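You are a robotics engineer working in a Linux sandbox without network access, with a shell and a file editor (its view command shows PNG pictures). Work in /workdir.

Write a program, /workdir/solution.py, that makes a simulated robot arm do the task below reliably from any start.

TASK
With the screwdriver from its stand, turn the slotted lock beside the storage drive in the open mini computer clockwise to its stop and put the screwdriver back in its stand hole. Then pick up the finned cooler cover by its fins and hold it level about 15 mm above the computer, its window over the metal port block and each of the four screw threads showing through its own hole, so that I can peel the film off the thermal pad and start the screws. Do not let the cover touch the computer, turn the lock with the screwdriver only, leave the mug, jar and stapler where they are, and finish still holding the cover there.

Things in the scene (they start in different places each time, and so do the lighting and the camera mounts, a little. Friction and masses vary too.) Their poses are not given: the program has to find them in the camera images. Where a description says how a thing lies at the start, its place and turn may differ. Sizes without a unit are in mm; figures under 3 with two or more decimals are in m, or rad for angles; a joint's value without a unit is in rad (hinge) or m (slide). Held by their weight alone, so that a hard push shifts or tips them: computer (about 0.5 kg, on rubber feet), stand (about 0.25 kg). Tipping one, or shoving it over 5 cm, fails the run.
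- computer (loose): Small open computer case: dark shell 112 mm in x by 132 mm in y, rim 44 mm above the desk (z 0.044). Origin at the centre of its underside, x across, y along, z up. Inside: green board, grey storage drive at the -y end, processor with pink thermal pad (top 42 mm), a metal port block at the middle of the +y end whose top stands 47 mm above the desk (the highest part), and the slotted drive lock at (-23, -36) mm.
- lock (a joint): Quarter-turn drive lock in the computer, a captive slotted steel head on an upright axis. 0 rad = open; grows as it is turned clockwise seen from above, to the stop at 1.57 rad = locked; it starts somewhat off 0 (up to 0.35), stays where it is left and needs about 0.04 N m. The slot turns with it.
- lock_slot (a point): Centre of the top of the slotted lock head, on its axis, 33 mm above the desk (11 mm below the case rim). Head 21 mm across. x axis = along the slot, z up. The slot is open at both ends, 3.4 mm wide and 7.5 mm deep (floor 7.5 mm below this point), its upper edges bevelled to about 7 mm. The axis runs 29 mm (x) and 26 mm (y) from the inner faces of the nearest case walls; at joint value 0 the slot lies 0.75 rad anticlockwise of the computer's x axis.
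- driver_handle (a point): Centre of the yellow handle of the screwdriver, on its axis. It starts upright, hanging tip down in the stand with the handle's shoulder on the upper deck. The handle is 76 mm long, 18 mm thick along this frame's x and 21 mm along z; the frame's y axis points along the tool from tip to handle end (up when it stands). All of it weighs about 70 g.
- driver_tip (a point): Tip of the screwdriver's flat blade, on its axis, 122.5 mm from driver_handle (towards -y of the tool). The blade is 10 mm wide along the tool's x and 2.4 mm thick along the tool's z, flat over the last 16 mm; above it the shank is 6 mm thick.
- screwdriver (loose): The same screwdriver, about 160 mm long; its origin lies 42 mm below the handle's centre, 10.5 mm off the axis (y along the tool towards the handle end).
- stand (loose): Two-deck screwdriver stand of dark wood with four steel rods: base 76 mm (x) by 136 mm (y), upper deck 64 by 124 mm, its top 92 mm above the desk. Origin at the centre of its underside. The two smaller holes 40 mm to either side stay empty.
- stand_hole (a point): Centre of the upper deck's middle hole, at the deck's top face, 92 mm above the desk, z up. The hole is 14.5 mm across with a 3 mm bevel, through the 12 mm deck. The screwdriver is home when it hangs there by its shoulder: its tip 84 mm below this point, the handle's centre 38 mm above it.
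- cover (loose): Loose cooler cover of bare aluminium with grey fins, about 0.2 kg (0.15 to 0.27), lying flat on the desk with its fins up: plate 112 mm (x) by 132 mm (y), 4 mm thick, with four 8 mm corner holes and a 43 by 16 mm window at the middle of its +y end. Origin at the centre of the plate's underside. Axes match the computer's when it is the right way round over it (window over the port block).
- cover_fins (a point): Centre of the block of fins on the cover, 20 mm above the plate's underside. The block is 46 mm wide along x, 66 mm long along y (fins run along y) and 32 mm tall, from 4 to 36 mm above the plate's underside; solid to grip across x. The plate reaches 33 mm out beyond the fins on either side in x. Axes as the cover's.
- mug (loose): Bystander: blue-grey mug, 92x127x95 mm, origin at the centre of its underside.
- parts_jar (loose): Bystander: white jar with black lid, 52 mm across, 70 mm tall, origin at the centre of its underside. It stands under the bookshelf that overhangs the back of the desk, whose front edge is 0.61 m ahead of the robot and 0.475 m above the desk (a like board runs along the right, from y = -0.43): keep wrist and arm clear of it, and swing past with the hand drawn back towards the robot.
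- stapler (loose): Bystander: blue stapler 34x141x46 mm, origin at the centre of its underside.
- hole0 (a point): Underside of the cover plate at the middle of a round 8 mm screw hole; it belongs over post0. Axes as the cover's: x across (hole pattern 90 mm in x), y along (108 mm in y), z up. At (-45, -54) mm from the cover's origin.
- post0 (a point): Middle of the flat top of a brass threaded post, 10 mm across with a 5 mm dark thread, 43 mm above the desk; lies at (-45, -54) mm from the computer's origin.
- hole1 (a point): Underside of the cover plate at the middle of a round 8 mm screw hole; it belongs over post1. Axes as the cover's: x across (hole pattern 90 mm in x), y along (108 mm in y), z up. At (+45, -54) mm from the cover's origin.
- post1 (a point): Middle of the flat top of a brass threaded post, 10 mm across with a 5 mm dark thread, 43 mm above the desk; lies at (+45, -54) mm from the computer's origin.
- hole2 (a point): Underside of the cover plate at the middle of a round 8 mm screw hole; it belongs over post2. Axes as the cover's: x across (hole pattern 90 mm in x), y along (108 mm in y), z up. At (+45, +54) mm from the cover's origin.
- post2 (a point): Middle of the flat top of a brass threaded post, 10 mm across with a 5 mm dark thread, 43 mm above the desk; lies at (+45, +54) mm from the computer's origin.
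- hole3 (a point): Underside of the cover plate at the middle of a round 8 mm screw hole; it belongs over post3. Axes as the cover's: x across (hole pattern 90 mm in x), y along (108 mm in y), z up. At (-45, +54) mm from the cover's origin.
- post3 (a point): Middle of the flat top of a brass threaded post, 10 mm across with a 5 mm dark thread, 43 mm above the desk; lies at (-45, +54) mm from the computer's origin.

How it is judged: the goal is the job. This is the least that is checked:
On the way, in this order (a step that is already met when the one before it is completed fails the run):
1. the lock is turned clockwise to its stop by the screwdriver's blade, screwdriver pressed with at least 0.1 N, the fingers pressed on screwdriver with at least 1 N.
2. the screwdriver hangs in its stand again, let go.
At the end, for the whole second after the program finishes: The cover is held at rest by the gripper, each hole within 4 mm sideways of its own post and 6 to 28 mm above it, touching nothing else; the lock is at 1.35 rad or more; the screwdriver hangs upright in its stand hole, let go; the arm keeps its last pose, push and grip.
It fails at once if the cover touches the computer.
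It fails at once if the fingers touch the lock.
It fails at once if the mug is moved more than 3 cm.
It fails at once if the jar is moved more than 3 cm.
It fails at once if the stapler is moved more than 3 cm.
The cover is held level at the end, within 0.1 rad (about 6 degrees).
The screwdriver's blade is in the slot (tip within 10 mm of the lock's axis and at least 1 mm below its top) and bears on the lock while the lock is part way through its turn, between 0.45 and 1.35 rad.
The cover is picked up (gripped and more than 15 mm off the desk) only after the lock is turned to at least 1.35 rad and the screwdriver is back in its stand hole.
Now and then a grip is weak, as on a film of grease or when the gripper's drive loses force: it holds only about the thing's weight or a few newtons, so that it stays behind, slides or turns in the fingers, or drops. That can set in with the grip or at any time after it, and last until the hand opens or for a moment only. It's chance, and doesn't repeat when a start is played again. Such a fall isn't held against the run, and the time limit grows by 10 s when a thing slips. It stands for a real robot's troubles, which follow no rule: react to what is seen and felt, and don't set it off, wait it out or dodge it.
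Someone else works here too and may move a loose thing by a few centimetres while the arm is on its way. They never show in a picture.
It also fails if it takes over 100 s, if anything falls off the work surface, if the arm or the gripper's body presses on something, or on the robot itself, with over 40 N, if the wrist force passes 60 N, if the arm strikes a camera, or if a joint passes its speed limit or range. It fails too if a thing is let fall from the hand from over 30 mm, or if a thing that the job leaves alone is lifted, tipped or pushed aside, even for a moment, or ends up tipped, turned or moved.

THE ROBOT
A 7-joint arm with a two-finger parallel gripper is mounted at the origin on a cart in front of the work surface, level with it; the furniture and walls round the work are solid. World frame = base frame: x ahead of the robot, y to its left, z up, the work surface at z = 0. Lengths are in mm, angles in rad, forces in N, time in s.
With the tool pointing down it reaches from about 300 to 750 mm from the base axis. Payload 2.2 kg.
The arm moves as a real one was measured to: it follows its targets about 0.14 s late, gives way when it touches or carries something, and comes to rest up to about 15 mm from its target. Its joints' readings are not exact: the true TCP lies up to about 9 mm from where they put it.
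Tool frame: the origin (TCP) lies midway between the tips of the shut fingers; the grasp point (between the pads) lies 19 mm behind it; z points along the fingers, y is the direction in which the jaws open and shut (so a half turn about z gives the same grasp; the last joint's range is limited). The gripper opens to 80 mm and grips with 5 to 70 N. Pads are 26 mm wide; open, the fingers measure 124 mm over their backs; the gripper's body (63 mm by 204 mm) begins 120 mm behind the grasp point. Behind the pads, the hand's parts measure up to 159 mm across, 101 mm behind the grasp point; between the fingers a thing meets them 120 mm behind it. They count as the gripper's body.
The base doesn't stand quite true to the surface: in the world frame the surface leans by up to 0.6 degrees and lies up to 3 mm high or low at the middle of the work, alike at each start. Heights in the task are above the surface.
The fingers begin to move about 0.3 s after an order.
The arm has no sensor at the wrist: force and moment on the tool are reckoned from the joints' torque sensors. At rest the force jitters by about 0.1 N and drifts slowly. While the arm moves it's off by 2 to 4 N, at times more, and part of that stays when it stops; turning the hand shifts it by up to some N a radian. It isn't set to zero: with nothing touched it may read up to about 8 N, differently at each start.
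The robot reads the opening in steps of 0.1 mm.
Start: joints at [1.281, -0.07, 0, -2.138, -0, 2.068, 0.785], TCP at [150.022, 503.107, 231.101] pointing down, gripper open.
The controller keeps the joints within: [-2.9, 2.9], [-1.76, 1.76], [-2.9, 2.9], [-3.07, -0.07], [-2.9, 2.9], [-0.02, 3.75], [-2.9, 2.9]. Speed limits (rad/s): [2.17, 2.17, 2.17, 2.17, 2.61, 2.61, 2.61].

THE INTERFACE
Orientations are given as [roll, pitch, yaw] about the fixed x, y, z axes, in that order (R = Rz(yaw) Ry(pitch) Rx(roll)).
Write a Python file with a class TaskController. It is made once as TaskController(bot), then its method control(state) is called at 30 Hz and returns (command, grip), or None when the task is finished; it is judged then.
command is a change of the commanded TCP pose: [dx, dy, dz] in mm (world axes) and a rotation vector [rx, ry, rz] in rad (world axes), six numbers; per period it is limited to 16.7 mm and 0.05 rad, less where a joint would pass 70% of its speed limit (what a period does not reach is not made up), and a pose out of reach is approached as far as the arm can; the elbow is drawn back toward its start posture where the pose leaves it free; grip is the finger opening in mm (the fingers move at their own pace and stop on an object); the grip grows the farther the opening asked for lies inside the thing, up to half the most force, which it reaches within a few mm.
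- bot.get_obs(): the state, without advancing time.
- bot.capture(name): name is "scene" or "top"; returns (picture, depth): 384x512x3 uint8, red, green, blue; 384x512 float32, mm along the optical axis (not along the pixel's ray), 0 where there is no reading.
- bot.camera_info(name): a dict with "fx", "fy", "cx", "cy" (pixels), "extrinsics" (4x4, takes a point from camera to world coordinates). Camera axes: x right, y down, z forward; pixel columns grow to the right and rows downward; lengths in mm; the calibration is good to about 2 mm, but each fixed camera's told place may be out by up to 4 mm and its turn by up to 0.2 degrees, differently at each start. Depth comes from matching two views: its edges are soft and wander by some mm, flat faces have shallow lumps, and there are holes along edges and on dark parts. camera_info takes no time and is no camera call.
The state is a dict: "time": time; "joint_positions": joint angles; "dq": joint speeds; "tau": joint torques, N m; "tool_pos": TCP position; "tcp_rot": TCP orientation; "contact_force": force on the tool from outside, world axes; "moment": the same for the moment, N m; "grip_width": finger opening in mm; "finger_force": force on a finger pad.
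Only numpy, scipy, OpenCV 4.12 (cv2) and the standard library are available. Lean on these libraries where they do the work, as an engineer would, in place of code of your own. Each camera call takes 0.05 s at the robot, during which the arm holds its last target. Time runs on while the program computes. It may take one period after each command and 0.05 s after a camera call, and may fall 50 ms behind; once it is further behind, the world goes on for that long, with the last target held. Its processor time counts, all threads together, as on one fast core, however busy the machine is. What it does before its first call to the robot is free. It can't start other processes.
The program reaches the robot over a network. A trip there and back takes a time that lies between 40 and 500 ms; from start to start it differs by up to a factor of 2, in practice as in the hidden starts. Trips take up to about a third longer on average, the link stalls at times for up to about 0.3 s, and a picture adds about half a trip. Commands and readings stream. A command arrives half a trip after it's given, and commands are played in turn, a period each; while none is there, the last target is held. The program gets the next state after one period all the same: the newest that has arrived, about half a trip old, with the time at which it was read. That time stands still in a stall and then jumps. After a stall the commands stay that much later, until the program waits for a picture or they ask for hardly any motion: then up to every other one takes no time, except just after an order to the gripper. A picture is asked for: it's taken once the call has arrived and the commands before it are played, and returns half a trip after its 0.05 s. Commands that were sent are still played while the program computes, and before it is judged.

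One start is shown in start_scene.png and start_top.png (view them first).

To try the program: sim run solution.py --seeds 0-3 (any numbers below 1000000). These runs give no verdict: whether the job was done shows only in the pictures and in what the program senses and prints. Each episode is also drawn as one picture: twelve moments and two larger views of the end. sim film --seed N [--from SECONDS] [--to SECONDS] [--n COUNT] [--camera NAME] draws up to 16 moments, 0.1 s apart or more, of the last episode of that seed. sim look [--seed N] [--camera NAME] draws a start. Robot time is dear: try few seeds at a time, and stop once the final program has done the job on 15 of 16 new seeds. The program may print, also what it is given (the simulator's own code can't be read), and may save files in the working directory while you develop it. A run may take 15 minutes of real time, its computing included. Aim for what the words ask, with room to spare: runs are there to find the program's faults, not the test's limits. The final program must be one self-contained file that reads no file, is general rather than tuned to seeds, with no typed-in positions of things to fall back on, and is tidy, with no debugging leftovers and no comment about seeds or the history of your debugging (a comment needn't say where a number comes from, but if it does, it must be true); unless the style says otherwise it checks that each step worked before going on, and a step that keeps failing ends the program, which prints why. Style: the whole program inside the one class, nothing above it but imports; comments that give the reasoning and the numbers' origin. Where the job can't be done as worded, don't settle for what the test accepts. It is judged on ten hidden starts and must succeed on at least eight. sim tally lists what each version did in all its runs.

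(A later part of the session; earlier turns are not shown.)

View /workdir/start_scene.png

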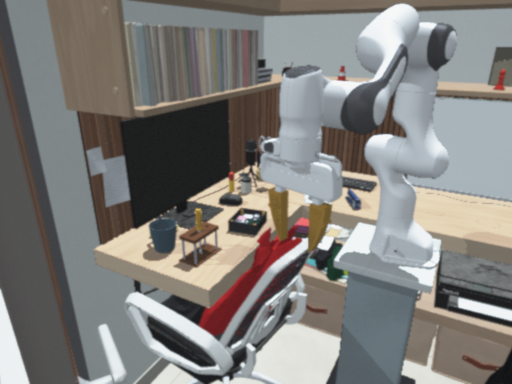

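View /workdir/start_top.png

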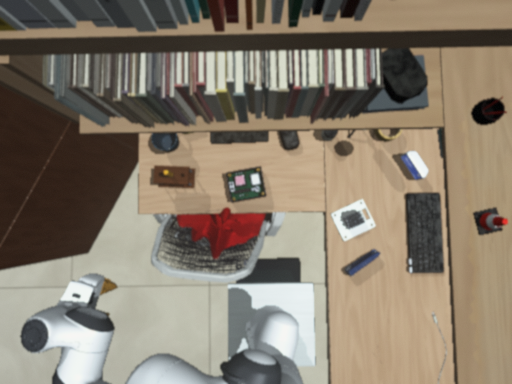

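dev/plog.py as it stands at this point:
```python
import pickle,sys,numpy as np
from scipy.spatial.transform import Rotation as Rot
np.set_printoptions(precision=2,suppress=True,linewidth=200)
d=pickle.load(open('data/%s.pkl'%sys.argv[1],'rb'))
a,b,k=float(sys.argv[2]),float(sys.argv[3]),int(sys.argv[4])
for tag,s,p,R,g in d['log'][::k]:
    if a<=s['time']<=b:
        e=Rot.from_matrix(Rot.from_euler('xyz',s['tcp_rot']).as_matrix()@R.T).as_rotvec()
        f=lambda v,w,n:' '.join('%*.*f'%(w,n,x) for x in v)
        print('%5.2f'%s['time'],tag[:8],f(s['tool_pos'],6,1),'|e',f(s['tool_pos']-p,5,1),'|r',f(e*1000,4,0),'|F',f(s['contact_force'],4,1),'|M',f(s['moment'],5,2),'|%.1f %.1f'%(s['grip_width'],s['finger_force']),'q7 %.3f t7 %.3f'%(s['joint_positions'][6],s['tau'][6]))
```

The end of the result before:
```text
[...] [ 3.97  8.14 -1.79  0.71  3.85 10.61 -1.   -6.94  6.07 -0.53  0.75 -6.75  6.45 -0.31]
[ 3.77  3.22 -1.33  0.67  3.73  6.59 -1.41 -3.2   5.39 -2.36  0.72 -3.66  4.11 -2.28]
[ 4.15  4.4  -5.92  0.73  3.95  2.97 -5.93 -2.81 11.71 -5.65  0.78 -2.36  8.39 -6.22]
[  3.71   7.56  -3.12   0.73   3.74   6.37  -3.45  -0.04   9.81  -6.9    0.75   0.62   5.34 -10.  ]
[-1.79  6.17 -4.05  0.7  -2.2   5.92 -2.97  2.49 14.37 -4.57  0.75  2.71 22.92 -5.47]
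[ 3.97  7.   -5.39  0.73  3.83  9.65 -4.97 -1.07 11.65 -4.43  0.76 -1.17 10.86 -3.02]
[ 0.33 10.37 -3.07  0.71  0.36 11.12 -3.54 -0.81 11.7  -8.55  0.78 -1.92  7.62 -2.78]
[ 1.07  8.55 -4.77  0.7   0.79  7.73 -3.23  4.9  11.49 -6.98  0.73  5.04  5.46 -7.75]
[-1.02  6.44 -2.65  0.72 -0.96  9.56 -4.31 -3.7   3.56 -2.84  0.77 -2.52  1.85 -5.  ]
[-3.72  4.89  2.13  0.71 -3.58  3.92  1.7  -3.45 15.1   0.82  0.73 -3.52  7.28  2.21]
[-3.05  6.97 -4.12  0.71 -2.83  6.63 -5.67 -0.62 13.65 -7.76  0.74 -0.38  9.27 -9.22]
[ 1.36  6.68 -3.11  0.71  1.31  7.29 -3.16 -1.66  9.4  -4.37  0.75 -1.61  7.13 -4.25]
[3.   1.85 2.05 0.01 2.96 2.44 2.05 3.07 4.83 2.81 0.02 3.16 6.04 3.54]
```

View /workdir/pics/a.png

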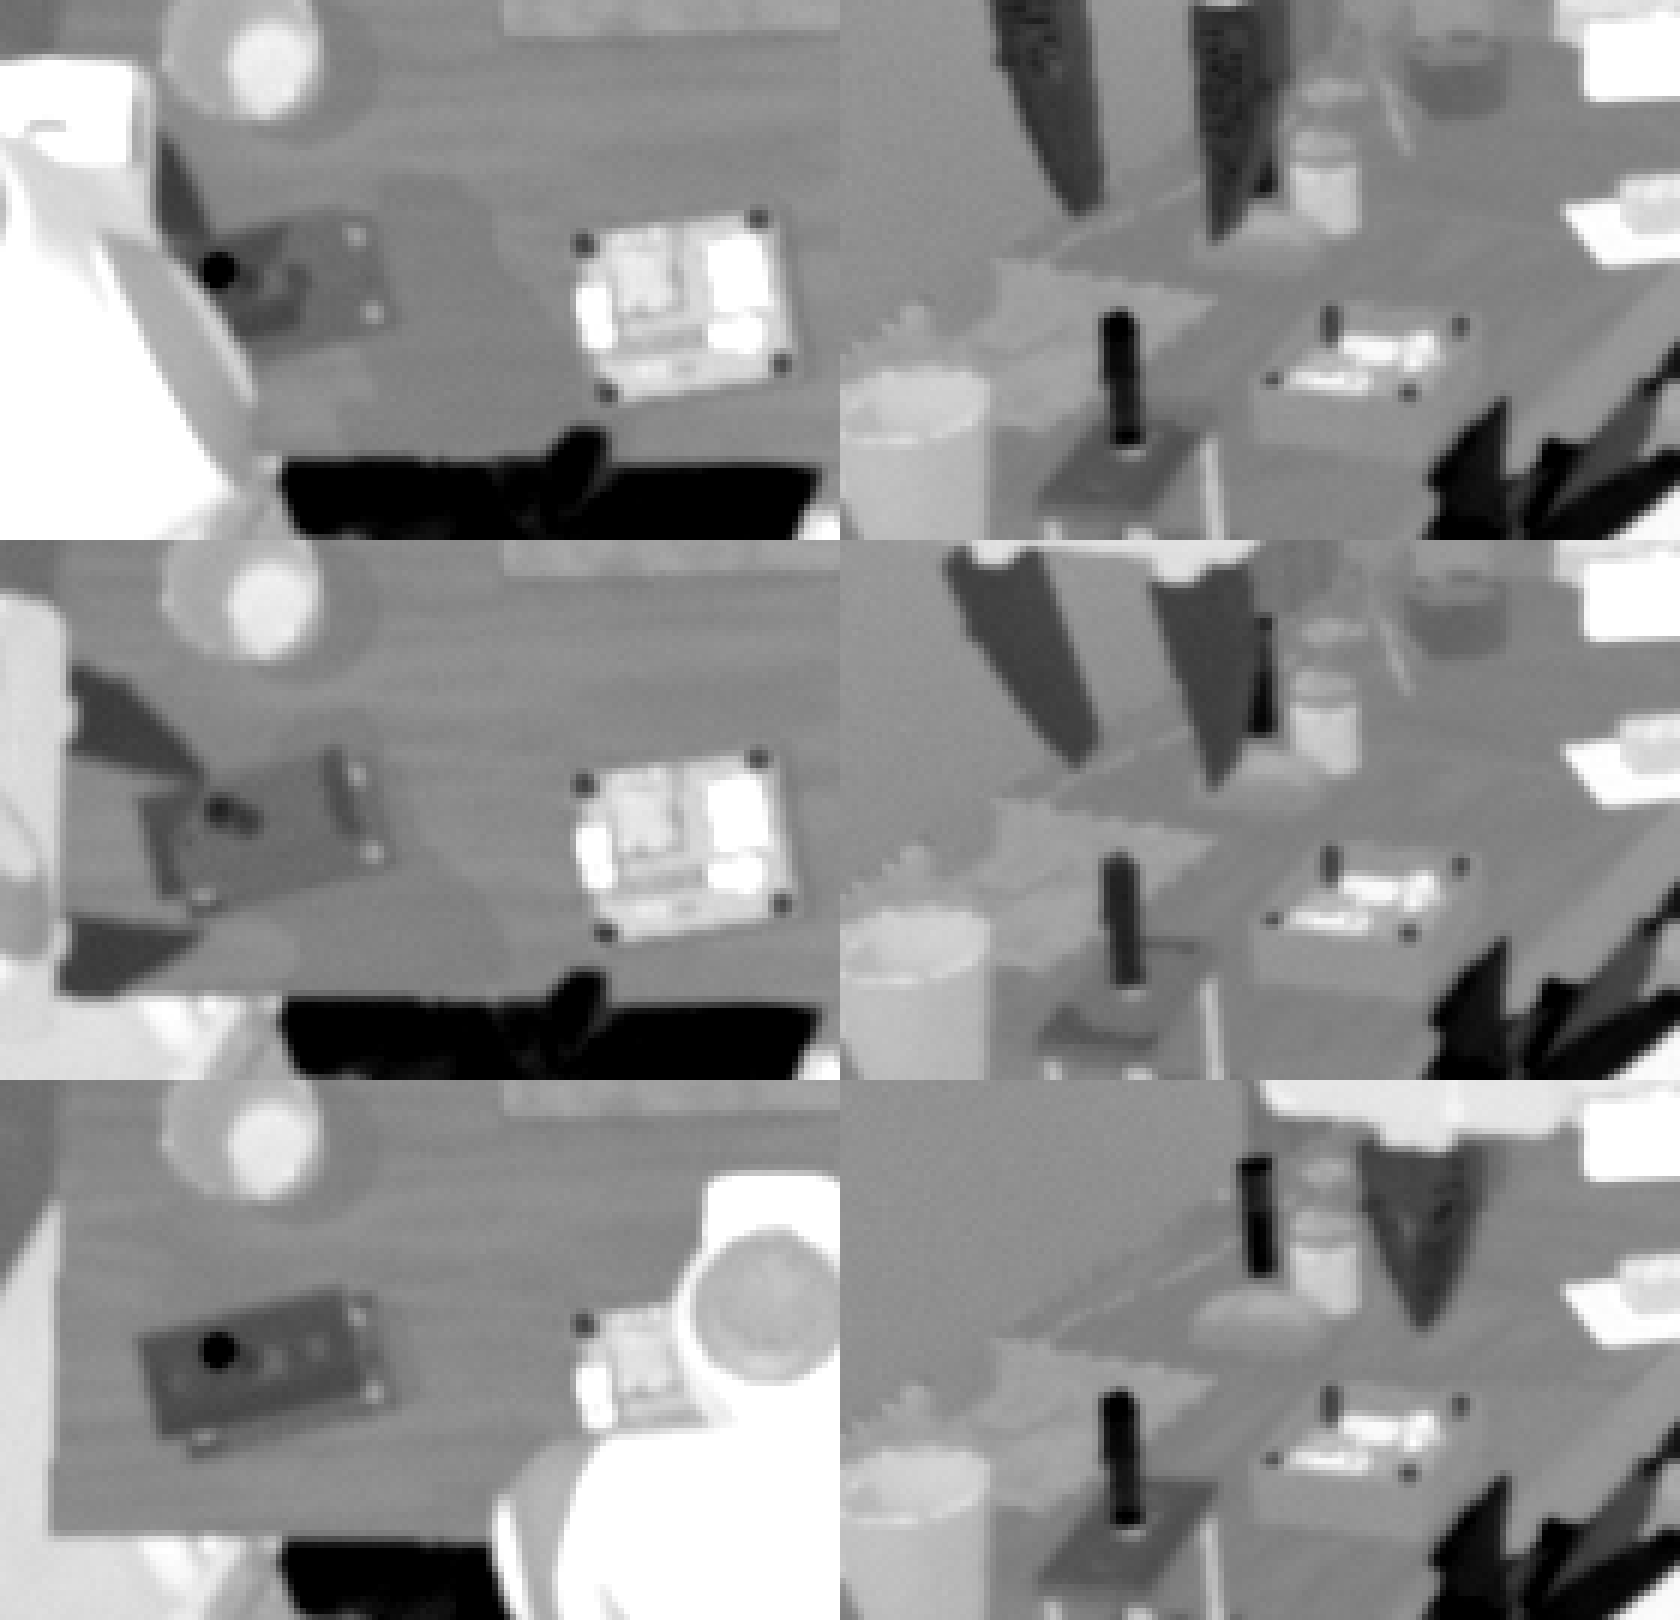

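```bash
cd /workdir; cat > dev/head.py <<'E'
import cv2
import numpy as np
from scipy.spatial.transform import Rotation


class TaskController:
E
cat > dev/arm.py <<'E'
    # ------------------------------------------------------------------ arm model
    DT = 1 / 30
    # Modified DH table (a, d, sine of the twist); with the TCP 312.3 mm along the last
    # axis and turned by -45 degrees it reproduces the robot's own tool readings.
    DH = ((0, 333, 0), (0, 0, -1), (0, 316, 1), (82.5, 0, 1),
          (-82.5, 384, -1), (0, 0, 1), (88, 0, 1))
    TOOL = np.array([[0.5 ** 0.5, 0.5 ** 0.5, 0, 0], [-0.5 ** 0.5, 0.5 ** 0.5, 0, 0],
                     [0, 0, 1, 312.3], [0, 0, 0, 1]])
    # The arm acts like springs (per joint in N m/rad, plus 203 N/m and 6.1 N m/rad at the
    # flange) pulling against dry friction and a steady torque (N m). Fitted to slow sweeps.
    SPRING = np.array([40, 30, 50, 25, 35, 25, 10.0])
    FRICTION = np.array([1.1, 1.03, 1.1, 0.76, 0.77, 0.35, 0.26])
    STEADY = np.array([0, -0.74, 0, 0.25, 0, -0.04, 0.04])

    @classmethod
    def kinematics(cls, q):
        """Tool pose (4x4) and Jacobian at the TCP (mm and rad) for joint angles q."""
        T = np.eye(4)
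        axes, origins = [], []
        for (a, d, sa), c, s in zip(cls.DH, np.cos(q), np.sin(q)):
            ca = 1 - abs(sa)
            T = T @ np.array([[c, -s, 0, a], [s * ca, c * ca, -sa, -sa * d],
                              [s * sa, c * sa, ca, ca * d], [0, 0, 0, 1]])
            axes.append(T[:3, 2])
            origins.append(T[:3, 3])
        T = T @ cls.TOOL
        return T, np.hstack([np.cross(axes, T[:3, 3] - np.array(origins)), axes]).T

    @staticmethod
    def frame(p=(0, 0, 0), turn=(0, 0, 0)):
        T = np.eye(4)
        T[:3, :3] = cv2.Rodrigues(np.array(turn, float))[0]
        T[:3, 3] = p
        return T

    @classmethod
    def hand_frame(cls, pose):
        """Hand poses are [x, y, z, tip about x, tip about y, yaw] of a hand pointing down.
        Yaw is not wrapped, so it also says which way round the last joint turns."""
        return (cls.frame(pose[:3], (pose[3], pose[4], 0)) @ cls.frame(turn=(0, 0, pose[5]))
                @ np.diag([1.0, -1, -1, 1]))

    @staticmethod
    def gap(A, B):
        """Shift and rotation vector, in world axes, that take pose B to pose A."""
        turn = Rotation.from_matrix(A[:3, :3] @ B[:3, :3].T).as_rotvec()
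        return np.r_[A[:3, 3] - B[:3, 3], turn]

    @staticmethod
    def apply(T, points):
        return np.asarray(points, float) @ T[:3, :3].T + T[:3, 3]

    def hand(self):
        """Best estimate of the true hand pose."""
        return self.kinematics(self.state["joint_positions"] + self.x[self.JOINTS])[0]

    # ------------------------------------------------------------------ servo
    def start_servo(self):
        q = np.array(self.state["joint_positions"])
        self.home = q.copy()
        self.q_ref = q.copy()
        self.sent = self.kinematics(q)[0]
        self.ref = np.r_[self.state["tool_pos"], 0, 0, self.state["tcp_rot"][2]]
        self.trail = [self.hand_frame(self.ref)] * 20
        self.slide = np.zeros(7)       # -1..1: which way each joint is being helped
        self.trim = self.STEADY.copy()
        self.push = np.zeros(3)        # force the hand is to exert, N
        self.mode = "free"
        self.grip = 80.0
        self.lag = 8
        self.last_time = -1.0

    def servo(self):
        """One period's command that makes the true hand follow self.ref.

        Dry friction leaves every joint a dead band of 10 to 20 mrad either way, several mm
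        at the tool. So the target is led by most of the friction in the direction each
        joint should go, and a slow integrator supplies the rest."""
        goal = self.hand_frame(self.ref)
        T, J = self.kinematics(self.q_ref)
        inverse = np.linalg.pinv(J)
        # The robot draws its elbow back by about 2 % a period; the model does likewise.
        drift = 0.021 * (self.home - self.q_ref) * [0, 1, 1, 1, 1, 1, 0]
        step = inverse @ self.gap(goal, T) + drift - inverse @ (J @ drift)
        self.q_ref = self.q_ref + step
        self.trail = self.trail[1:] + [goal]

        flange = J[:3] - 183 * np.cross(J[3:].T, T[:3, 2]).T
        K = np.diag(self.SPRING) + 203e-6 * flange.T @ flange + 6.1 * J[3:].T @ J[3:]

        # Readings are old, so they are held against the reference of that time, and only
        # while it moves slowly enough for the uncertain delay not to matter.
        error = np.zeros(7)
        fresh = self.state["time"] > self.last_time
        self.last_time = self.state["time"]
        if self.mode != "hold" and fresh:
            past = self.trail[-1 - self.lag]
            miss = self.gap(past, self.hand())
            motion = self.gap(self.trail[2 - self.lag], self.trail[-4 - self.lag])
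            weights = np.r_[1, 1, 1, 300, 300, 300]
            size = np.linalg.norm(motion * weights)
            if size > 0.5:
                along = motion * weights / size
                miss -= along / weights * np.clip((miss * weights) @ along, -size, size)
            if self.mode == "press":
                miss[2] = 0
            if size < 25:
                error = inverse @ miss
                error = np.clip(error - np.clip(error, -2e-4, 2e-4), -0.012, 0.012)
        if self.mode != "hold":
            self.slide += np.clip((step + 2.0 * self.DT * error) / 1.5e-4, -0.5, 0.5)
            error *= (np.abs(self.slide) > 1) & (self.slide * error > 0)
            self.slide = np.clip(self.slide, -1, 1)
            self.trim += 1.3 * self.DT * K @ error
            room = 2.0 * self.FRICTION
            self.trim = self.STEADY + np.clip(self.trim - self.STEADY, -room, room)
        torque = 0.8 * self.FRICTION * self.slide + self.trim + J[:3].T @ self.push / 1000
        lead = J @ (np.linalg.solve(K, torque) - self.x[self.JOINTS])
        target = self.frame(goal[:3, 3] + lead[:3], lead[3:])
        target[:3, :3] = target[:3, :3] @ goal[:3, :3]

        # Stay inside the per-period limits, since what the robot clips is lost.
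        command = self.gap(target, self.sent)
        command /= max(1, np.linalg.norm(command[:3]) / 16, np.linalg.norm(command[3:]) / 0.049,
                       np.abs(inverse @ command).max() / 0.048)
        turned = self.frame(turn=command[3:])[:3, :3] @ self.sent[:3, :3]
        self.sent[:3, :3] = turned
        self.sent[:3, 3] += command[:3]
        return command

    def wait(self, seconds):
        for _ in range(round(seconds / self.DT)):
            yield

    def move(self, pose, speed=400.0, spin=1.25, least=0.3):
        """Glide the reference to pose; speed and spin are the peaks."""
        start, change = self.ref.copy(), np.asarray(pose, float) - self.ref
        seconds = max(least, 1.5 * np.linalg.norm(change[:3]) / speed,
                      1.5 * np.linalg.norm(change[3:]) / spin)
        count = int(np.ceil(seconds / self.DT))
        for i in range(1, count + 1):
            s = i / count
            self.ref = start + s * s * (3 - 2 * s) * change
            yield

    def settle(self, tolerance=1.0, point=(0, 0, 0), longest=2.5):
        """Wait until a point of the hand rests within tolerance of where it should be."""
        good = 0
        for _ in range(round(longest / self.DT)):
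            yield
            miss = self.apply(self.hand_frame(self.ref), point) - self.apply(self.hand(), point)
            still = np.abs(self.state["dq"]).max() < 0.15
            good = good + 1 if np.linalg.norm(miss) < tolerance and still else 0
            if good >= 4:
                return True
        return False

E
cat > dev/exp.py <<'E'
    JOINTS=slice(15,22)
    def __init__(self,bot):
        self.bot=bot;self.state=bot.get_obs();self.x=np.zeros(22);self.start_servo();self.log=[];self.pics=[];self.tag='';self.job=self.run()
    def control(self,s):
        import pickle
        self.state=s
        try: next(self.job)
        except StopIteration:
            pickle.dump(dict(log=self.log,pics=self.pics,info={c:self.bot.camera_info(c) for c in('top','scene')}),open('/workdir/data/%s.pkl'%self.name,'wb')); return None
        T=self.hand_frame(self.ref)
        self.log.append((self.tag,s,T[:3,3],T[:3,:3],self.grip))
        return self.servo(),self.grip
    def snap(self,n):
        a={c:self.bot.capture(c) for c in('top','scene')}
        self.pics.append((n,a,self.bot.get_obs()))
E
cat dev/head.py dev/arm.py dev/exp.py - > dev/e5.py <<'E'
    name='e5'
    def run(self):
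        self.snap('start');h=np.pi/2
        for i,p in enumerate(([470,200,180,0,-.45,0],[470,200,180,0,0,0],[470,200,180,0,0,.8],[470,200,100,-.4,0,h],[520,-100,130,0,-.4,0],[520,-100,130,0,0,-h],[480,-300,130,0,-.4,-.5],[450,-330,80,0,0,-2.2],[500,0,130,-.4,-.2,.9])):
            self.tag='m%d'%i
            yield from self.move(p);t=self.state['time'];self.tag='s%d'%i
            ok=yield from self.settle(.8,(0,0,100));print(i,ok,self.state['time']-t,(self.trim-self.STEADY).round(2))
            yield from self.wait(.5)
            self.snap('p%d'%i)
        for d in ([3,0,0],[0,3,0],[-3,-3,0],[0,0,-3]):
            self.tag='step'
            yield from self.move(self.ref+np.r_[d,0,0,0]);t=self.state['time']
            ok=yield from self.settle(.8,(0,0,100));print(d,ok,self.state['time']-t)
E
sim run dev/e5.py --seeds 0;python3 dev/plog.py e5 0 100 6 | cut -c1-75
```

```text
seed 0: ran (48.93 s, 0.11 s of it while the program computed)
  peaks (forces smoothed over 0.04 s; joint_speed as a share of its limit): {'wrist_N': 1.64, 'joint_speed': 0.56}
  printed:
    0 True 1.4834 [-0.16  0.41  0.36  0.05  0.08  0.13  0.01]
    1 False 2.4917 [-0.29 -0.21  0.46 -0.19  0.22 -0.04 -0.07]
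    2 True 1.299999999999999 [-0.42 -0.22  0.39 -0.27  0.2   0.05 -0.11]
    3 True 0.7999999999999989 [-0.28 -0.14  0.38  0.07 -0.05 -0.09 -0.1 ]
    4 False 2.5 [-0.33  0.39  0.34  0.06  0.33  0.15 -0.16]
    5 True 1.625 [-0.57  0.36  0.15  0.05 -0.23 -0.11  0.07]
    6 False 2.25 [-0.98  0.3   0.24  0.25  0.29  0.07 -0.15]
    7 True 1.3415999999999961 [-1.01  0.3   0.22  0.27 -0.28 -0.06  0.09]
    8 False 2.4915999999999983 [-0.4   0.3   0.53  0.18 -0.17 -0.08  0.03]
    [3, 0, 0] True 0.41669999999999874
    [0, 3, 0] True 0.3667000000000016
    [-3, -3, 0] True 1.7000000000000028
    [0, 0, -3] True 2.1999999999999957
seed 0 drawn, picture: /workdir/pics/film_18_0.png
1 run
 0.00 m0  150.6  503.1  231.0 |e  -0.4   0.4   0.1 |r   -0    1    2 |F  1.
 0.58 m0  151.3  502.9  231.0 |e -16.4  16.0   2.7 |r   -1   24   67 |F  0.
 0.77 m0  162.8  497.2  229.6 |e -41.4  44.9   7.2 |r   -9   65  176 |F -0.
 0.96 m0  187.4  478.4  225.5 |e -66.5  73.3  11.0 |r  -32  105  289 |F  1.
 1.18 m0  233.6  439.2  219.3 |e -76.8  87.6  13.8 |r  -63  120  339 |F  3.
 1.36 m0  284.9  391.4  212.2 |e -81.8  93.3  15.7 |r  -95  131  366 |F  3.
 1.57 m0  346.6  329.0  202.8 |e -69.9  78.2  14.2 |r -106  115  315 |F  6.
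 1.75 m0  391.9  281.0  194.5 |e -61.0  64.8  11.8 |r -107   99  269 |F  5.
 1.98 m0  437.5  229.2  185.8 |e -32.2  28.8   5.8 |r  -63   52  139 |F  8.
 2.17 s0  462.3  201.3  182.0 |e  -7.7   1.3   2.0 |r  -19   13   36 |F  7.
 2.36 s0  467.9  196.3  179.0 |e  -2.1  -3.7  -1.0 |r   -6    7   10 |F  7.
 2.58 s0  467.6  199.4  179.7 |e  -2.4  -0.6  -0.3 |r   -7    4   17 |F  8.
 2.77 s0  468.3  200.3  180.9 |e  -1.7   0.3   0.9 |r   -8   -0   18 |F  7.
 2.98 s0  468.8  200.4  181.3 |e  -1.2   0.4   1.3 |r   -7   -2   15 |F  8.
 3.18 s0  469.1  200.4  181.0 |e  -0.9   0.4   1.0 |r   -6   -2   11 |F  8.
 3.36 s0  469.3  200.4  180.6 |e  -0.7   0.4   0.6 |r   -5   -2    8 |F  7.
 3.58 s0  469.4  200.5  180.1 |e  -0.6   0.5   0.1 |r   -3   -1    4 |F  6.
 3.77 s0  469.1  200.5  179.3 |e  -0.9   0.5  -0.7 |r   -3    1    0 |F  7.
 3.97 s0  469.0  200.8  178.8 |e  -1.0   0.8  -1.2 |r   -2    2   -2 |F  6.
 4.62 m1  469.8  201.8  179.7 |e  -0.2   1.8  -0.3 |r    3 -129   -4 |F  7.
 4.80 m1  465.7  198.4  177.5 |e  -4.3  -1.6  -2.5 |r    4 -309  -10 |F  5.
 5.03 s1  457.8  192.5  182.8 |e -12.2  -7.5   2.8 |r    4 -194  -11 |F  7.
 5.22 s1  465.7  191.9  188.1 |e  -4.3  -8.1   8.1 |r   10  -43  -11 |F  9.
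 5.42 s1  474.9  196.3  178.7 |e   4.9  -3.7  -1.3 |r   -0   -8   -7 |F  7.
 5.62 s1  473.9  199.1  175.2 |e   3.9  -0.9  -4.8 |r   -3   -2   -2 |F  7.
 5.83 s1  472.0  200.5  175.7 |e   2.0   0.5  -4.3 |r   -3    2   -0 |F  7.
 6.02 s1  470.7  201.4  177.3 |e   0.7   1.4  -2.7 |r   -2    3    1 |F  8.
 6.22 s1  470.0  202.4  178.6 |e  -0.0   2.4  -1.4 |r   -1    3    3 |F  9.
 6.42 s1  470.0  202.7  179.4 |e  -0.0   2.7  -0.6 |r   -0    2    3 |F  8.
 6.63 s1  470.3  202.3  179.9 |e   0.3   2.3  -0.1 |r   -0    1    2 |F  8.
 6.83 s1  470.4  202.1  180.2 |e   0.4   2.1   0.2 |r   -0    0    2 |F  7.
 7.02 s1  470.5  202.0  180.3 |e   0.5   2.0   0.3 |r    1    0    1 |F  7.
 7.22 s1  470.6  201.9  180.3 |e   0.6   1.9   0.3 |r    1    0   -0 |F  7.
 7.41 s1  470.4  201.7  180.3 |e   0.4   1.7   0.3 |r    0    0   -0 |F  8.
 7.62 s1  470.0  201.5  180.2 |e   0.0   1.5   0.2 |r    0    1    0 |F  9.
 7.83 s1  469.8  201.2  180.2 |e  -0.2   1.2   0.2 |r   -0    1    0 |F  9.
 8.02 m2  469.7  200.9  180.1 |e  -0.3   0.9   0.1 |r   -0    1   -3 |F  9.
 8.65 m2  469.5  200.8  180.1 |e  -0.5   0.8   0.1 |r    0    1 -117 |F  9.
 8.87 m2  469.5  200.7  180.0 |e  -0.5   0.7   0.0 |r    0    1 -267 |F  8.
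 9.06 m2  469.4  200.8  180.0 |e  -0.6   0.8   0.0 |r   -0    1 -335 |F  5.
 9.25 m2  469.4  200.8  180.0 |e  -0.6   0.8   0.0 |r   -0    1 -290 |F  6.
 9.45 s2  469.4  200.8  180.0 |e  -0.6   0.8   0.0 |r    0    1 -128 |F  5.
 9.66 s2  469.4  200.8  180.0 |e  -0.6   0.8   0.0 |r    0    1  -20 |F  4.
 9.86 s2  469.4  200.8  180.0 |e  -0.6   0.8  -0.0 |r    0    1   -4 |F  4.
10.07 s2  469.4  200.7  180.0 |e  -0.6   0.7  -0.0 |r    0    1   -1 |F  4.
10.27 s2  469.4  200.8  180.0 |e  -0.6   0.8   0.0 |r    0    1    2 |F  4.
10.47 s2  469.5  200.8  180.0 |e  -0.5   0.8   0.0 |r    0    1    3 |F  5.
10.66 s2  469.7  200.5  180.0 |e  -0.3   0.5   0.0 |r    0    1    2 |F  5.
10.85 s2  469.8  200.2  180.0 |e  -0.2   0.2  -0.0 |r    0    1    2 |F  4.
11.04 s2  469.8  200.2  179.9 |e  -0.2   0.2  -0.1 |r    0    0    1 |F  4.
11.72 m3  470.0  199.8  179.9 |e  -0.0  -0.2   0.8 |r    4    0   -8 |F  4.
11.93 m3  469.7  200.4  179.9 |e  -0.3   0.4  12.4 |r   62   -4 -117 |F  5.
12.12 m3  467.1  202.4  176.2 |e  -2.9   2.4  28.7 |r  129  -28 -235 |F  5.
12.32 m3  464.0  199.5  160.2 |e  -6.0  -0.5  34.9 |r  157  -64 -286 |F  1.
12.53 m3  462.6  198.7  137.8 |e  -7.4  -1.3  30.4 |r  141  -81 -249 |F  0.
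12.72 m3  462.3  200.6  115.7 |e  -7.7   0.6  15.7 |r   81  -53 -132 |F -0.
12.93 s3  464.2  201.7  100.2 |e  -5.8   1.7   0.2 |r   21  -10  -25 |F -0.
13.12 s3  466.2  201.9   96.0 |e  -3.8   1.9  -4.0 |r   17    2   -8 |F -1.
13.32 s3  468.7  200.0   98.6 |e  -1.3   0.0  -1.4 |r   12    2   -2 |F -3.
13.52 s3  469.9  199.4  100.1 |e  -0.1  -0.6   0.1 |r    7    1   -0 |F -4.
13.72 s3  469.9  199.5  100.8 |e  -0.1  -0.5   0.8 |r    5   -0    1 |F -2.
13.92 s3  469.9  199.4  101.0 |e  -0.1  -0.6   1.0 |r    3   -1    1 |F -3.
14.56 m4  470.4  199.0  100.8 |e   0.1   1.1   0.6 |r   -2    6   11 |F -3.
14.76 m4  471.0  198.2  100.9 |e  -2.0  15.9  -0.9 |r  -24   55   78 |F -3.
14.95 m4  478.1  189.2  100.1 |e   0.5  34.7  -4.5 |r  -53  113  161 |F -1.
15.15 m4  485.5  167.8  100.9 |e   1.8  50.0  -7.4 |r  -88  149  229 |F -0.
15.35 m4  493.0  133.8  104.8 |e   2.3  58.0  -7.6 |r -122  161  277 |F  1.
15.55 m4  500.2   90.1  109.8 |e   2.1  58.5  -7.0 |r -149  155  299 |F  2.
15.73 m4  505.0   48.1  114.1 |e  -0.2  59.2  -7.0 |r -171  144  313 |F  5.
15.95 m4  509.2   -0.7  119.1 |e  -2.3  48.2  -5.8 |r -164  108  267 |F  5.
16.13 m4  511.7  -34.9  122.9 |e  -4.7  43.5  -5.0 |r -159   88  243 |F  6.
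16.35 m4  515.1  -68.3  125.0 |e  -4.3  28.0  -4.6 |r -104   55  150 |F  4.
16.55 s4  518.5  -90.2  128.9 |e  -1.5   9.8  -1.1 |r  -40   23   59 |F  8.
16.75 s4  518.4 -101.7  130.0 |e  -1.6  -1.7   0.0 |r   -9    9   10 |F  6.
16.93 s4  518.6 -100.7  130.1 |e  -1.4  -0.7   0.1 |r   -2    8    2 |F  8.
17.15 s4  519.4  -96.8  130.3 |e  -0.6   3.2   0.3 |r    3    6    1 |F  7.
17.34 s4  519.5  -96.7  130.6 |e  -0.5   3.3   0.6 |r    4    4    1 |F  7.
17.55 s4  519.5  -97.4  130.9 |e  -0.5   2.6   0.9 |r    4    2    1 |F  6.
17.76 s4  520.3  -97.8  131.7 |e   0.3   2.2   1.7 |r    2   -2    2 |F  5.
17.93 s4  520.6  -98.0  131.9 |e   0.6   2.0   1.9 |r    1   -3    2 |F  6.
18.15 s4  520.4  -98.2  131.4 |e   0.4   1.8   1.4 |r    0   -3    2 |F  7.
18.33 s4  520.1  -98.4  130.7 |e   0.1   1.6   0.7 |r   -0   -1    2 |F  7.
18.56 s4  519.7  -98.5  129.9 |e  -0.3   1.5  -0.1 |r   -0   -0    2 |F  7.
18.74 s4  519.6  -98.6  129.7 |e  -0.4   1.4  -0.3 |r   -0    0    2 |F  7.
18.95 s4  519.6  -98.7  129.7 |e  -0.4   1.3  -0.3 |r   -0   -0    2 |F  7.
19.15 s4  519.7  -98.7  129.8 |e  -0.3   1.3  -0.2 |r   -1   -1    2 |F  8.
19.34 s4  519.8  -98.8  129.9 |e  -0.2   1.2  -0.1 |r   -1   -1    2 |F  7.
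20.06 m5  520.2  -99.2  130.0 |e   0.2   0.8  -0.0 |r   -3   -2    6 |F  8.
20.23 m5  520.1  -99.1  129.9 |e   0.1   0.9  -0.1 |r  -31  -20   74 |F  7.
20.44 m5  519.4  -98.7  129.7 |e  -0.6   1.3  -0.3 |r  -67  -48  181 |F  9.
20.66 m5  518.8  -97.4  130.0 |e  -1.2   2.6   0.0 |r  -82  -67  258 |F  9.
20.87 m5  518.1  -96.8  130.6 |e  -1.9   3.2   0.6 |r  -80  -78  307 |F  7.
21.07 m5  517.6  -96.5  131.0 |e  -2.4   3.5   1.0 |r  -67  -84  335 |F  7.
21.25 m5  517.6  -96.3  131.1 |e  -2.4   3.7   1.1 |r  -52  -91  363 |F  6.
21.46 m5  517.5  -96.1  131.1 |e  -2.5   3.9   1.1 |r  -27  -81  325 |F  3.
21.65 m5  518.0  -96.0  131.0 |e  -2.0   4.0   1.0 |r   -9  -69  274 |F  2.
21.86 m5  519.6  -92.6  130.4 |e  -0.4   7.4   0.4 |r    4  -44  179 |F  1.
22.04 s5  521.0  -91.3  129.8 |e   1.0   8.7  -0.2 |r    8  -19   80 |F  0.
22.15 s5  521.6  -92.7  129.3 |e   1.6   7.3  -0.7 |r    9  -10   40 |F  0.
22.45 s5  521.7  -97.3  128.9 |e   1.7   2.7  -1.1 |r    9   -7   18 |F  0.
22.63 s5  521.6  -97.5  128.9 |e   1.6   2.5  -1.1 |r    9   -7   16 |F  0.
22.87 s5  521.9  -98.1  129.5 |e   1.9   1.9  -0.5 |r    7   -7   10 |F  0.
23.05 s5  522.3  -98.8  130.5 |e   2.3   1.2   0.5 |r    6   -6    9 |F  0.
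23.26 s5  522.0  -99.3  130.7 |e   2.0   0.7   0.7 |r    4   -4    8 |F -0.
23.44 s5  520.9  -99.5  130.4 |e   0.9   0.5   0.4 |r    2   -1    6 |F -0.
23.64 s5  520.1  -99.7  130.2 |e   0.1   0.3   0.2 |r    2    2    5 |F  0.
23.86 s5  519.9 -100.0  130.1 |e  -0.1   0.0   0.1 |r    1    3    2 |F  0.
24.06 s5  519.9 -100.2  130.1 |e  -0.1  -0.2   0.1 |r   -0    3    1 |F  0.
24.89 m6  519.9 -100.2  130.1 |e   1.5   7.6   0.1 |r    0   18  -43 |F  0.
25.10 m6  521.1 -105.5  129.6 |e   7.9  28.4  -0.4 |r    4   61 -166 |F -0.
25.27 m6  520.7 -125.0  127.6 |e  15.0  46.8  -2.4 |r   20  103 -280 |F  1.
25.49 m6  513.5 -163.3  126.9 |e  16.3  51.0  -3.1 |r   51  120 -329 |F  2.
25.68 m6  504.4 -195.2  127.7 |e  15.3  59.2  -2.3 |r   88  140 -380 |F  2.
25.78 m6  500.5 -209.3  128.0 |e  17.5  75.9  -2.0 |r  129  170 -459 |F  4.
26.10 m6  490.5 -239.6  125.6 |e  10.4  60.1  -4.4 |r  118  147 -376 |F  5.
26.30 s6  491.6 -250.4  127.4 |e  11.6  49.6  -2.6 |r   96  109 -279 |F  6.
26.49 s6  486.9 -273.0  130.7 |e   6.9  27.0   0.7 |r   63   61 -168 |F  5.
26.69 s6  480.7 -292.7  131.3 |e   0.7   7.3   1.3 |r   25   16  -51 |F  6.
26.89 s6  475.3 -301.8  128.9 |e  -4.7  -1.8  -1.1 |r   10    8  -15 |F  5.
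26.92 s6  475.4 -302.2  128.9 |e  -4.6  -2.2  -1.1 |r    9    8  -14 |F  6.
27.30 s6  478.3 -303.1  128.9 |e  -1.7  -3.1  -1.1 |r    1    3  -12 |F  8.
27.50 s6  478.4 -303.4  129.0 |e  -1.6  -3.4  -1.0 |r   -0    3  -12 |F  8.
27.69 s6  478.6 -303.3  129.0 |e  -1.4  -3.3  -1.0 |r   -0    2  -11 |F  7.
27.88 s6  478.8 -303.1  129.1 |e  -1.2  -3.1  -0.9 |r   -0    1   -9 |F  6.
28.07 s6  479.0 -302.7  129.1 |e  -1.0  -2.7  -0.9 |r   -1    1   -7 |F  6.
28.27 s6  479.3 -302.2  129.0 |e  -0.7  -2.2  -1.0 |r   -1    1   -6 |F  5.
28.42 s6  479.4 -302.0  129.0 |e  -0.6  -2.0  -1.0 |r   -1    1   -4 |F  6.
28.69 s6  479.6 -301.5  129.0 |e  -0.4  -1.5  -1.0 |r   -1    1   -2 |F  8.
28.90 s6  479.7 -301.3  129.0 |e  -0.3  -1.3  -1.0 |r   -1    1   -0 |F  7.
29.09 s6  479.8 -301.1  129.0 |e  -0.2  -1.1  -1.0 |r   -1    1    0 |F  7.
29.93 m7  479.8 -301.0  128.9 |e   0.3  -0.5  -0.2 |r  -13   -6   28 |F  7.
30.12 m7  479.7 -300.8  128.9 |e   2.2   1.7   3.0 |r  -47  -31  119 |F  6.
30.15 m7  479.7 -300.7  128.9 |e   5.1   4.7   7.9 |r -102  -69  271 |F  7.
30.52 m7  476.6 -303.0  127.7 |e   5.6   6.0  12.8 |r -121  -94  365 |F  6.
30.71 m7  471.8 -306.6  124.1 |e   5.0   6.6  16.2 |r -133 -113  465 |F  5.
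30.93 m7  469.5 -307.2  117.9 |e   7.0  10.3  17.1 |r -113 -117  499 |F  3.
31.13 m7  466.8 -309.2  111.3 |e   8.4  12.4  17.3 |r  -89 -121  522 |F  6.
31.32 m7  461.7 -314.3  104.8 |e   6.8  10.9  16.8 |r  -61 -118  512 |F  1.
31.52 m7  456.7 -319.2   98.3 |e   4.7   8.8  14.9 |r  -32 -104  446 |F -0.
31.72 m7  453.2 -322.8   91.3 |e   2.9   6.8  10.7 |r   -8  -74  310 |F -2.
31.82 s7  452.3 -324.5   88.1 |e   2.3   5.5   8.1 |r   -2  -57  236 |F -3.
32.12 s7  450.7 -328.4   81.3 |e   0.7   1.6   1.3 |r    7  -15   45 |F -4.
32.33 s7  451.5 -329.4   80.7 |e   1.5   0.6   0.7 |r    8  -12   11 |F -6.
32.53 s7  451.4 -329.8   81.3 |e   1.4   0.2   1.3 |r    8  -10    5 |F -5.
32.73 s7  450.8 -330.2   80.8 |e   0.8  -0.2   0.8 |r    6   -6    4 |F -5.
32.92 s7  450.7 -329.9   80.3 |e   0.7   0.1   0.3 |r    4   -3    3 |F -7.
33.13 s7  450.2 -330.1   79.7 |e   0.2  -0.1  -0.3 |r    3   -1    2 |F -6.
33.33 s7  449.7 -330.5   79.6 |e  -0.3  -0.5  -0.4 |r    2    0    0 |F -5.
33.52 s7  449.6 -330.7   79.5 |e  -0.4  -0.7  -0.5 |r    1    1   -1 |F -5.
34.29 m8  449.4 -330.7   79.2 |e  -0.7  -1.4  -0.9 |r    2    2   -9 |F -5.
34.39 m8  449.4 -330.7   79.2 |e  -1.5  -6.6  -1.7 |r    8    5  -58 |F -5.
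34.70 m8  450.6 -330.0   79.3 |e  -1.9 -15.9  -3.1 |r   17   11 -141 |F -5.
34.90 m8  453.1 -327.5   79.9 |e  -1.4 -27.5  -4.6 |r   29   13 -231 |F -5.
35.10 m8  458.0 -315.7   80.9 |e   0.8 -33.3  -6.3 |r   40   12 -302 |F -2.
35.30 m8  461.3 -300.9   83.1 |e   1.0 -38.9  -7.2 |r   54    5 -364 |F -3.
35.48 m8  462.9 -286.6   85.7 |e  -0.8 -47.4  -8.0 |r   69   -5 -431 |F -1.
35.67 m8  465.6 -267.9   88.8 |e  -1.8 -53.2  -8.7 |r   83  -19 -481 |F -0.
35.89 m8  469.7 -242.5   92.5 |e  -1.7 -53.5  -8.8 |r   92  -35 -492 |F  1.
36.08 m8  473.1 -218.6   96.2 |e  -2.2 -55.8  -9.1 |r  105  -53 -516 |F  2.
36.30 m8  476.9 -190.4  100.6 |e  -2.4 -53.8  -8.7 |r  109  -69 -499 |F  5.
36.48 m8  479.9 -167.2  104.2 |e  -3.2 -56.0  -9.0 |r  122  -88 -519 |F  8.
36.68 m8  483.4 -139.3  108.3 |e  -3.4 -52.4  -8.5 |r  123 -100 -487 |F  8.
36.89 m8  486.8 -112.2  112.3 |e  -3.4 -47.8  -8.0 |r  121 -106 -445 |F  9.
37.09 m8  491.0  -87.8  116.7 |e  -2.3 -43.4  -6.5 |r  116 -111 -401 |F  8.
37.29 m8  493.2  -65.0  119.7 |e  -2.7 -37.6  -6.1 |r  107 -107 -348 |F  7.
37.50 m8  494.4  -44.1  122.0 |e  -3.5 -30.2  -5.9 |r   89  -91 -280 |F  7.
37.69 m8  496.3  -28.0  125.7 |e  -3.0 -23.3  -3.5 |r   70  -76 -215 |F  4.
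37.89 m8  497.8  -14.7  129.4 |e  -2.1 -14.4  -0.5 |r   42  -53 -134 |F  4.
38.09 s8  499.3   -6.5  131.2 |e  -0.7  -6.5   1.2 |r   16  -27  -56 |F  4.
38.29 s8  500.5   -3.7  131.4 |e   0.5  -3.7   1.4 |r    3  -11  -17 |F  5.
38.48 s8  500.8   -3.0  130.9 |e   0.8  -3.0   0.9 |r    2   -7  -11 |F  5.
38.69 s8  500.9   -2.9  130.2 |e   0.9  -2.9   0.2 |r    2   -4   -8 |F  5.
38.81 s8  500.8   -2.6  130.0 |e   0.8  -2.6  -0.0 |r    2   -2   -7 |F  5.
39.08 s8  500.5   -2.1  129.8 |e   0.5  -2.1  -0.2 |r   -0    1   -1 |F  4.
39.27 s8  500.6   -2.1  130.0 |e   0.6  -2.1  -0.0 |r   -3    1    2 |F  4.
39.50 s8  500.4   -2.2  129.9 |e   0.4  -2.2  -0.1 |r   -3    2    2 |F  4.
39.69 s8  500.4   -2.3  129.9 |e   0.4  -2.3  -0.1 |r   -2    2    1 |F  4.
39.88 s8  500.4   -2.1  129.9 |e   0.4  -2.1  -0.1 |r   -2    2    1 |F  4.
40.09 s8  500.3   -1.8  129.9 |e   0.3  -1.8  -0.1 |r   -1    1   -0 |F  4.
40.29 s8  500.3   -1.5  129.9 |e   0.3  -1.5  -0.1 |r   -1    1   -1 |F  4.
40.48 s8  500.2   -1.2  129.9 |e   0.2  -1.2  -0.1 |r   -0    1   -1 |F  4.
40.70 s8  500.0   -0.7  129.8 |e   0.0  -0.7  -0.2 |r   -1    1    0 |F  4.
40.89 s8  500.0   -0.5  129.8 |e  -0.0  -0.5  -0.2 |r   -1    2    1 |F  3.
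41.63 step  500.0   -0.4  129.8 |e  -1.3  -0.4  -0.2 |r   -0    2    1 |F  
41.85 step  500.3   -0.6  130.0 |e  -2.7  -0.6  -0.0 |r   -0    1    1 |F  
42.04 step  502.2   -0.7  130.7 |e  -0.8  -0.7   0.7 |r    0   -0   -1 |F  
42.23 step  503.0   -0.6  130.4 |e   0.0  -0.6   0.4 |r    1    0   -1 |F  
42.45 step  503.0   -0.5  130.0 |e   0.0  -2.7   0.0 |r    1    1   -0 |F  
42.64 step  503.1    0.3  130.1 |e   0.1  -2.7   0.1 |r    1   -1   -3 |F  
42.83 step  502.9    2.2  130.0 |e  -0.1  -0.8  -0.0 |r    1   -1   -3 |F  
43.02 step  502.6    2.7  129.8 |e   0.9   0.9  -0.2 |r   -1    1    0 |F  
43.25 step  502.8    2.2  129.8 |e   2.8   2.2  -0.2 |r   -2    1    1 |F  
43.44 step  502.8    0.5  129.7 |e   2.8   0.5  -0.3 |r   -3    1   -1 |F  
43.64 step  502.8   -0.3  129.5 |e   2.8  -0.3  -0.5 |r   -2    0   -3 |F  
43.84 step  502.6   -0.1  129.3 |e   2.6  -0.1  -0.7 |r   -2    1   -2 |F  
44.04 step  502.2    0.1  129.0 |e   2.2   0.1  -1.0 |r   -1    1   -2 |F  
44.24 step  501.9    0.1  129.1 |e   1.9   0.1  -0.9 |r   -1    1   -1 |F  
44.45 step  501.6    0.0  129.2 |e   1.6   0.0  -0.8 |r   -1    0   -1 |F  
44.65 step  501.1   -0.0  129.5 |e   1.1  -0.0  -0.5 |r   -1   -0   -1 |F  
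44.83 step  500.7   -0.1  129.8 |e   0.7  -0.1  -0.2 |r   -1   -1   -1 |F  
45.03 step  500.3   -0.1  130.0 |e   0.3  -0.1   1.2 |r   -1   -1   -1 |F  
45.24 step  499.4   -0.2  129.2 |e  -0.6  -0.2   2.2 |r   -1    1   -1 |F  
45.43 step  497.7    0.0  127.4 |e  -2.3   0.0   0.4 |r    0    3    0 |F  
45.56 step  497.9    0.2  127.4 |e  -2.1   0.2   0.4 |r    1    2    1 |F  
45.84 step  498.6    0.1  127.6 |e  -1.4   0.1   0.6 |r    2    0    1 |F  
46.05 step  498.7   -0.1  127.6 |e  -1.3  -0.1   0.6 |r    2    0    1 |F  
46.25 step  498.7   -0.2  127.7 |e  -1.3  -0.2   0.7 |r    1   -0    1 |F  
46.43 step  498.8   -0.3  127.7 |e  -1.2  -0.3   0.7 |r    1   -0    1 |F  
46.63 step  498.8   -0.4  127.7 |e  -1.2  -0.4   0.7 |r    1   -1    0 |F  
46.83 step  498.8   -0.4  127.6 |e  -1.2  -0.4   0.6 |r    1   -1    0 |F  
47.03 step  498.8   -0.4  127.3 |e  -1.2  -0.4   0.3 |r    1   -1   -0 |F  
47.24 step  499.1   -0.4  127.1 |e  -0.9  -0.4   0.1 |r    1   -1   -1 |F
```

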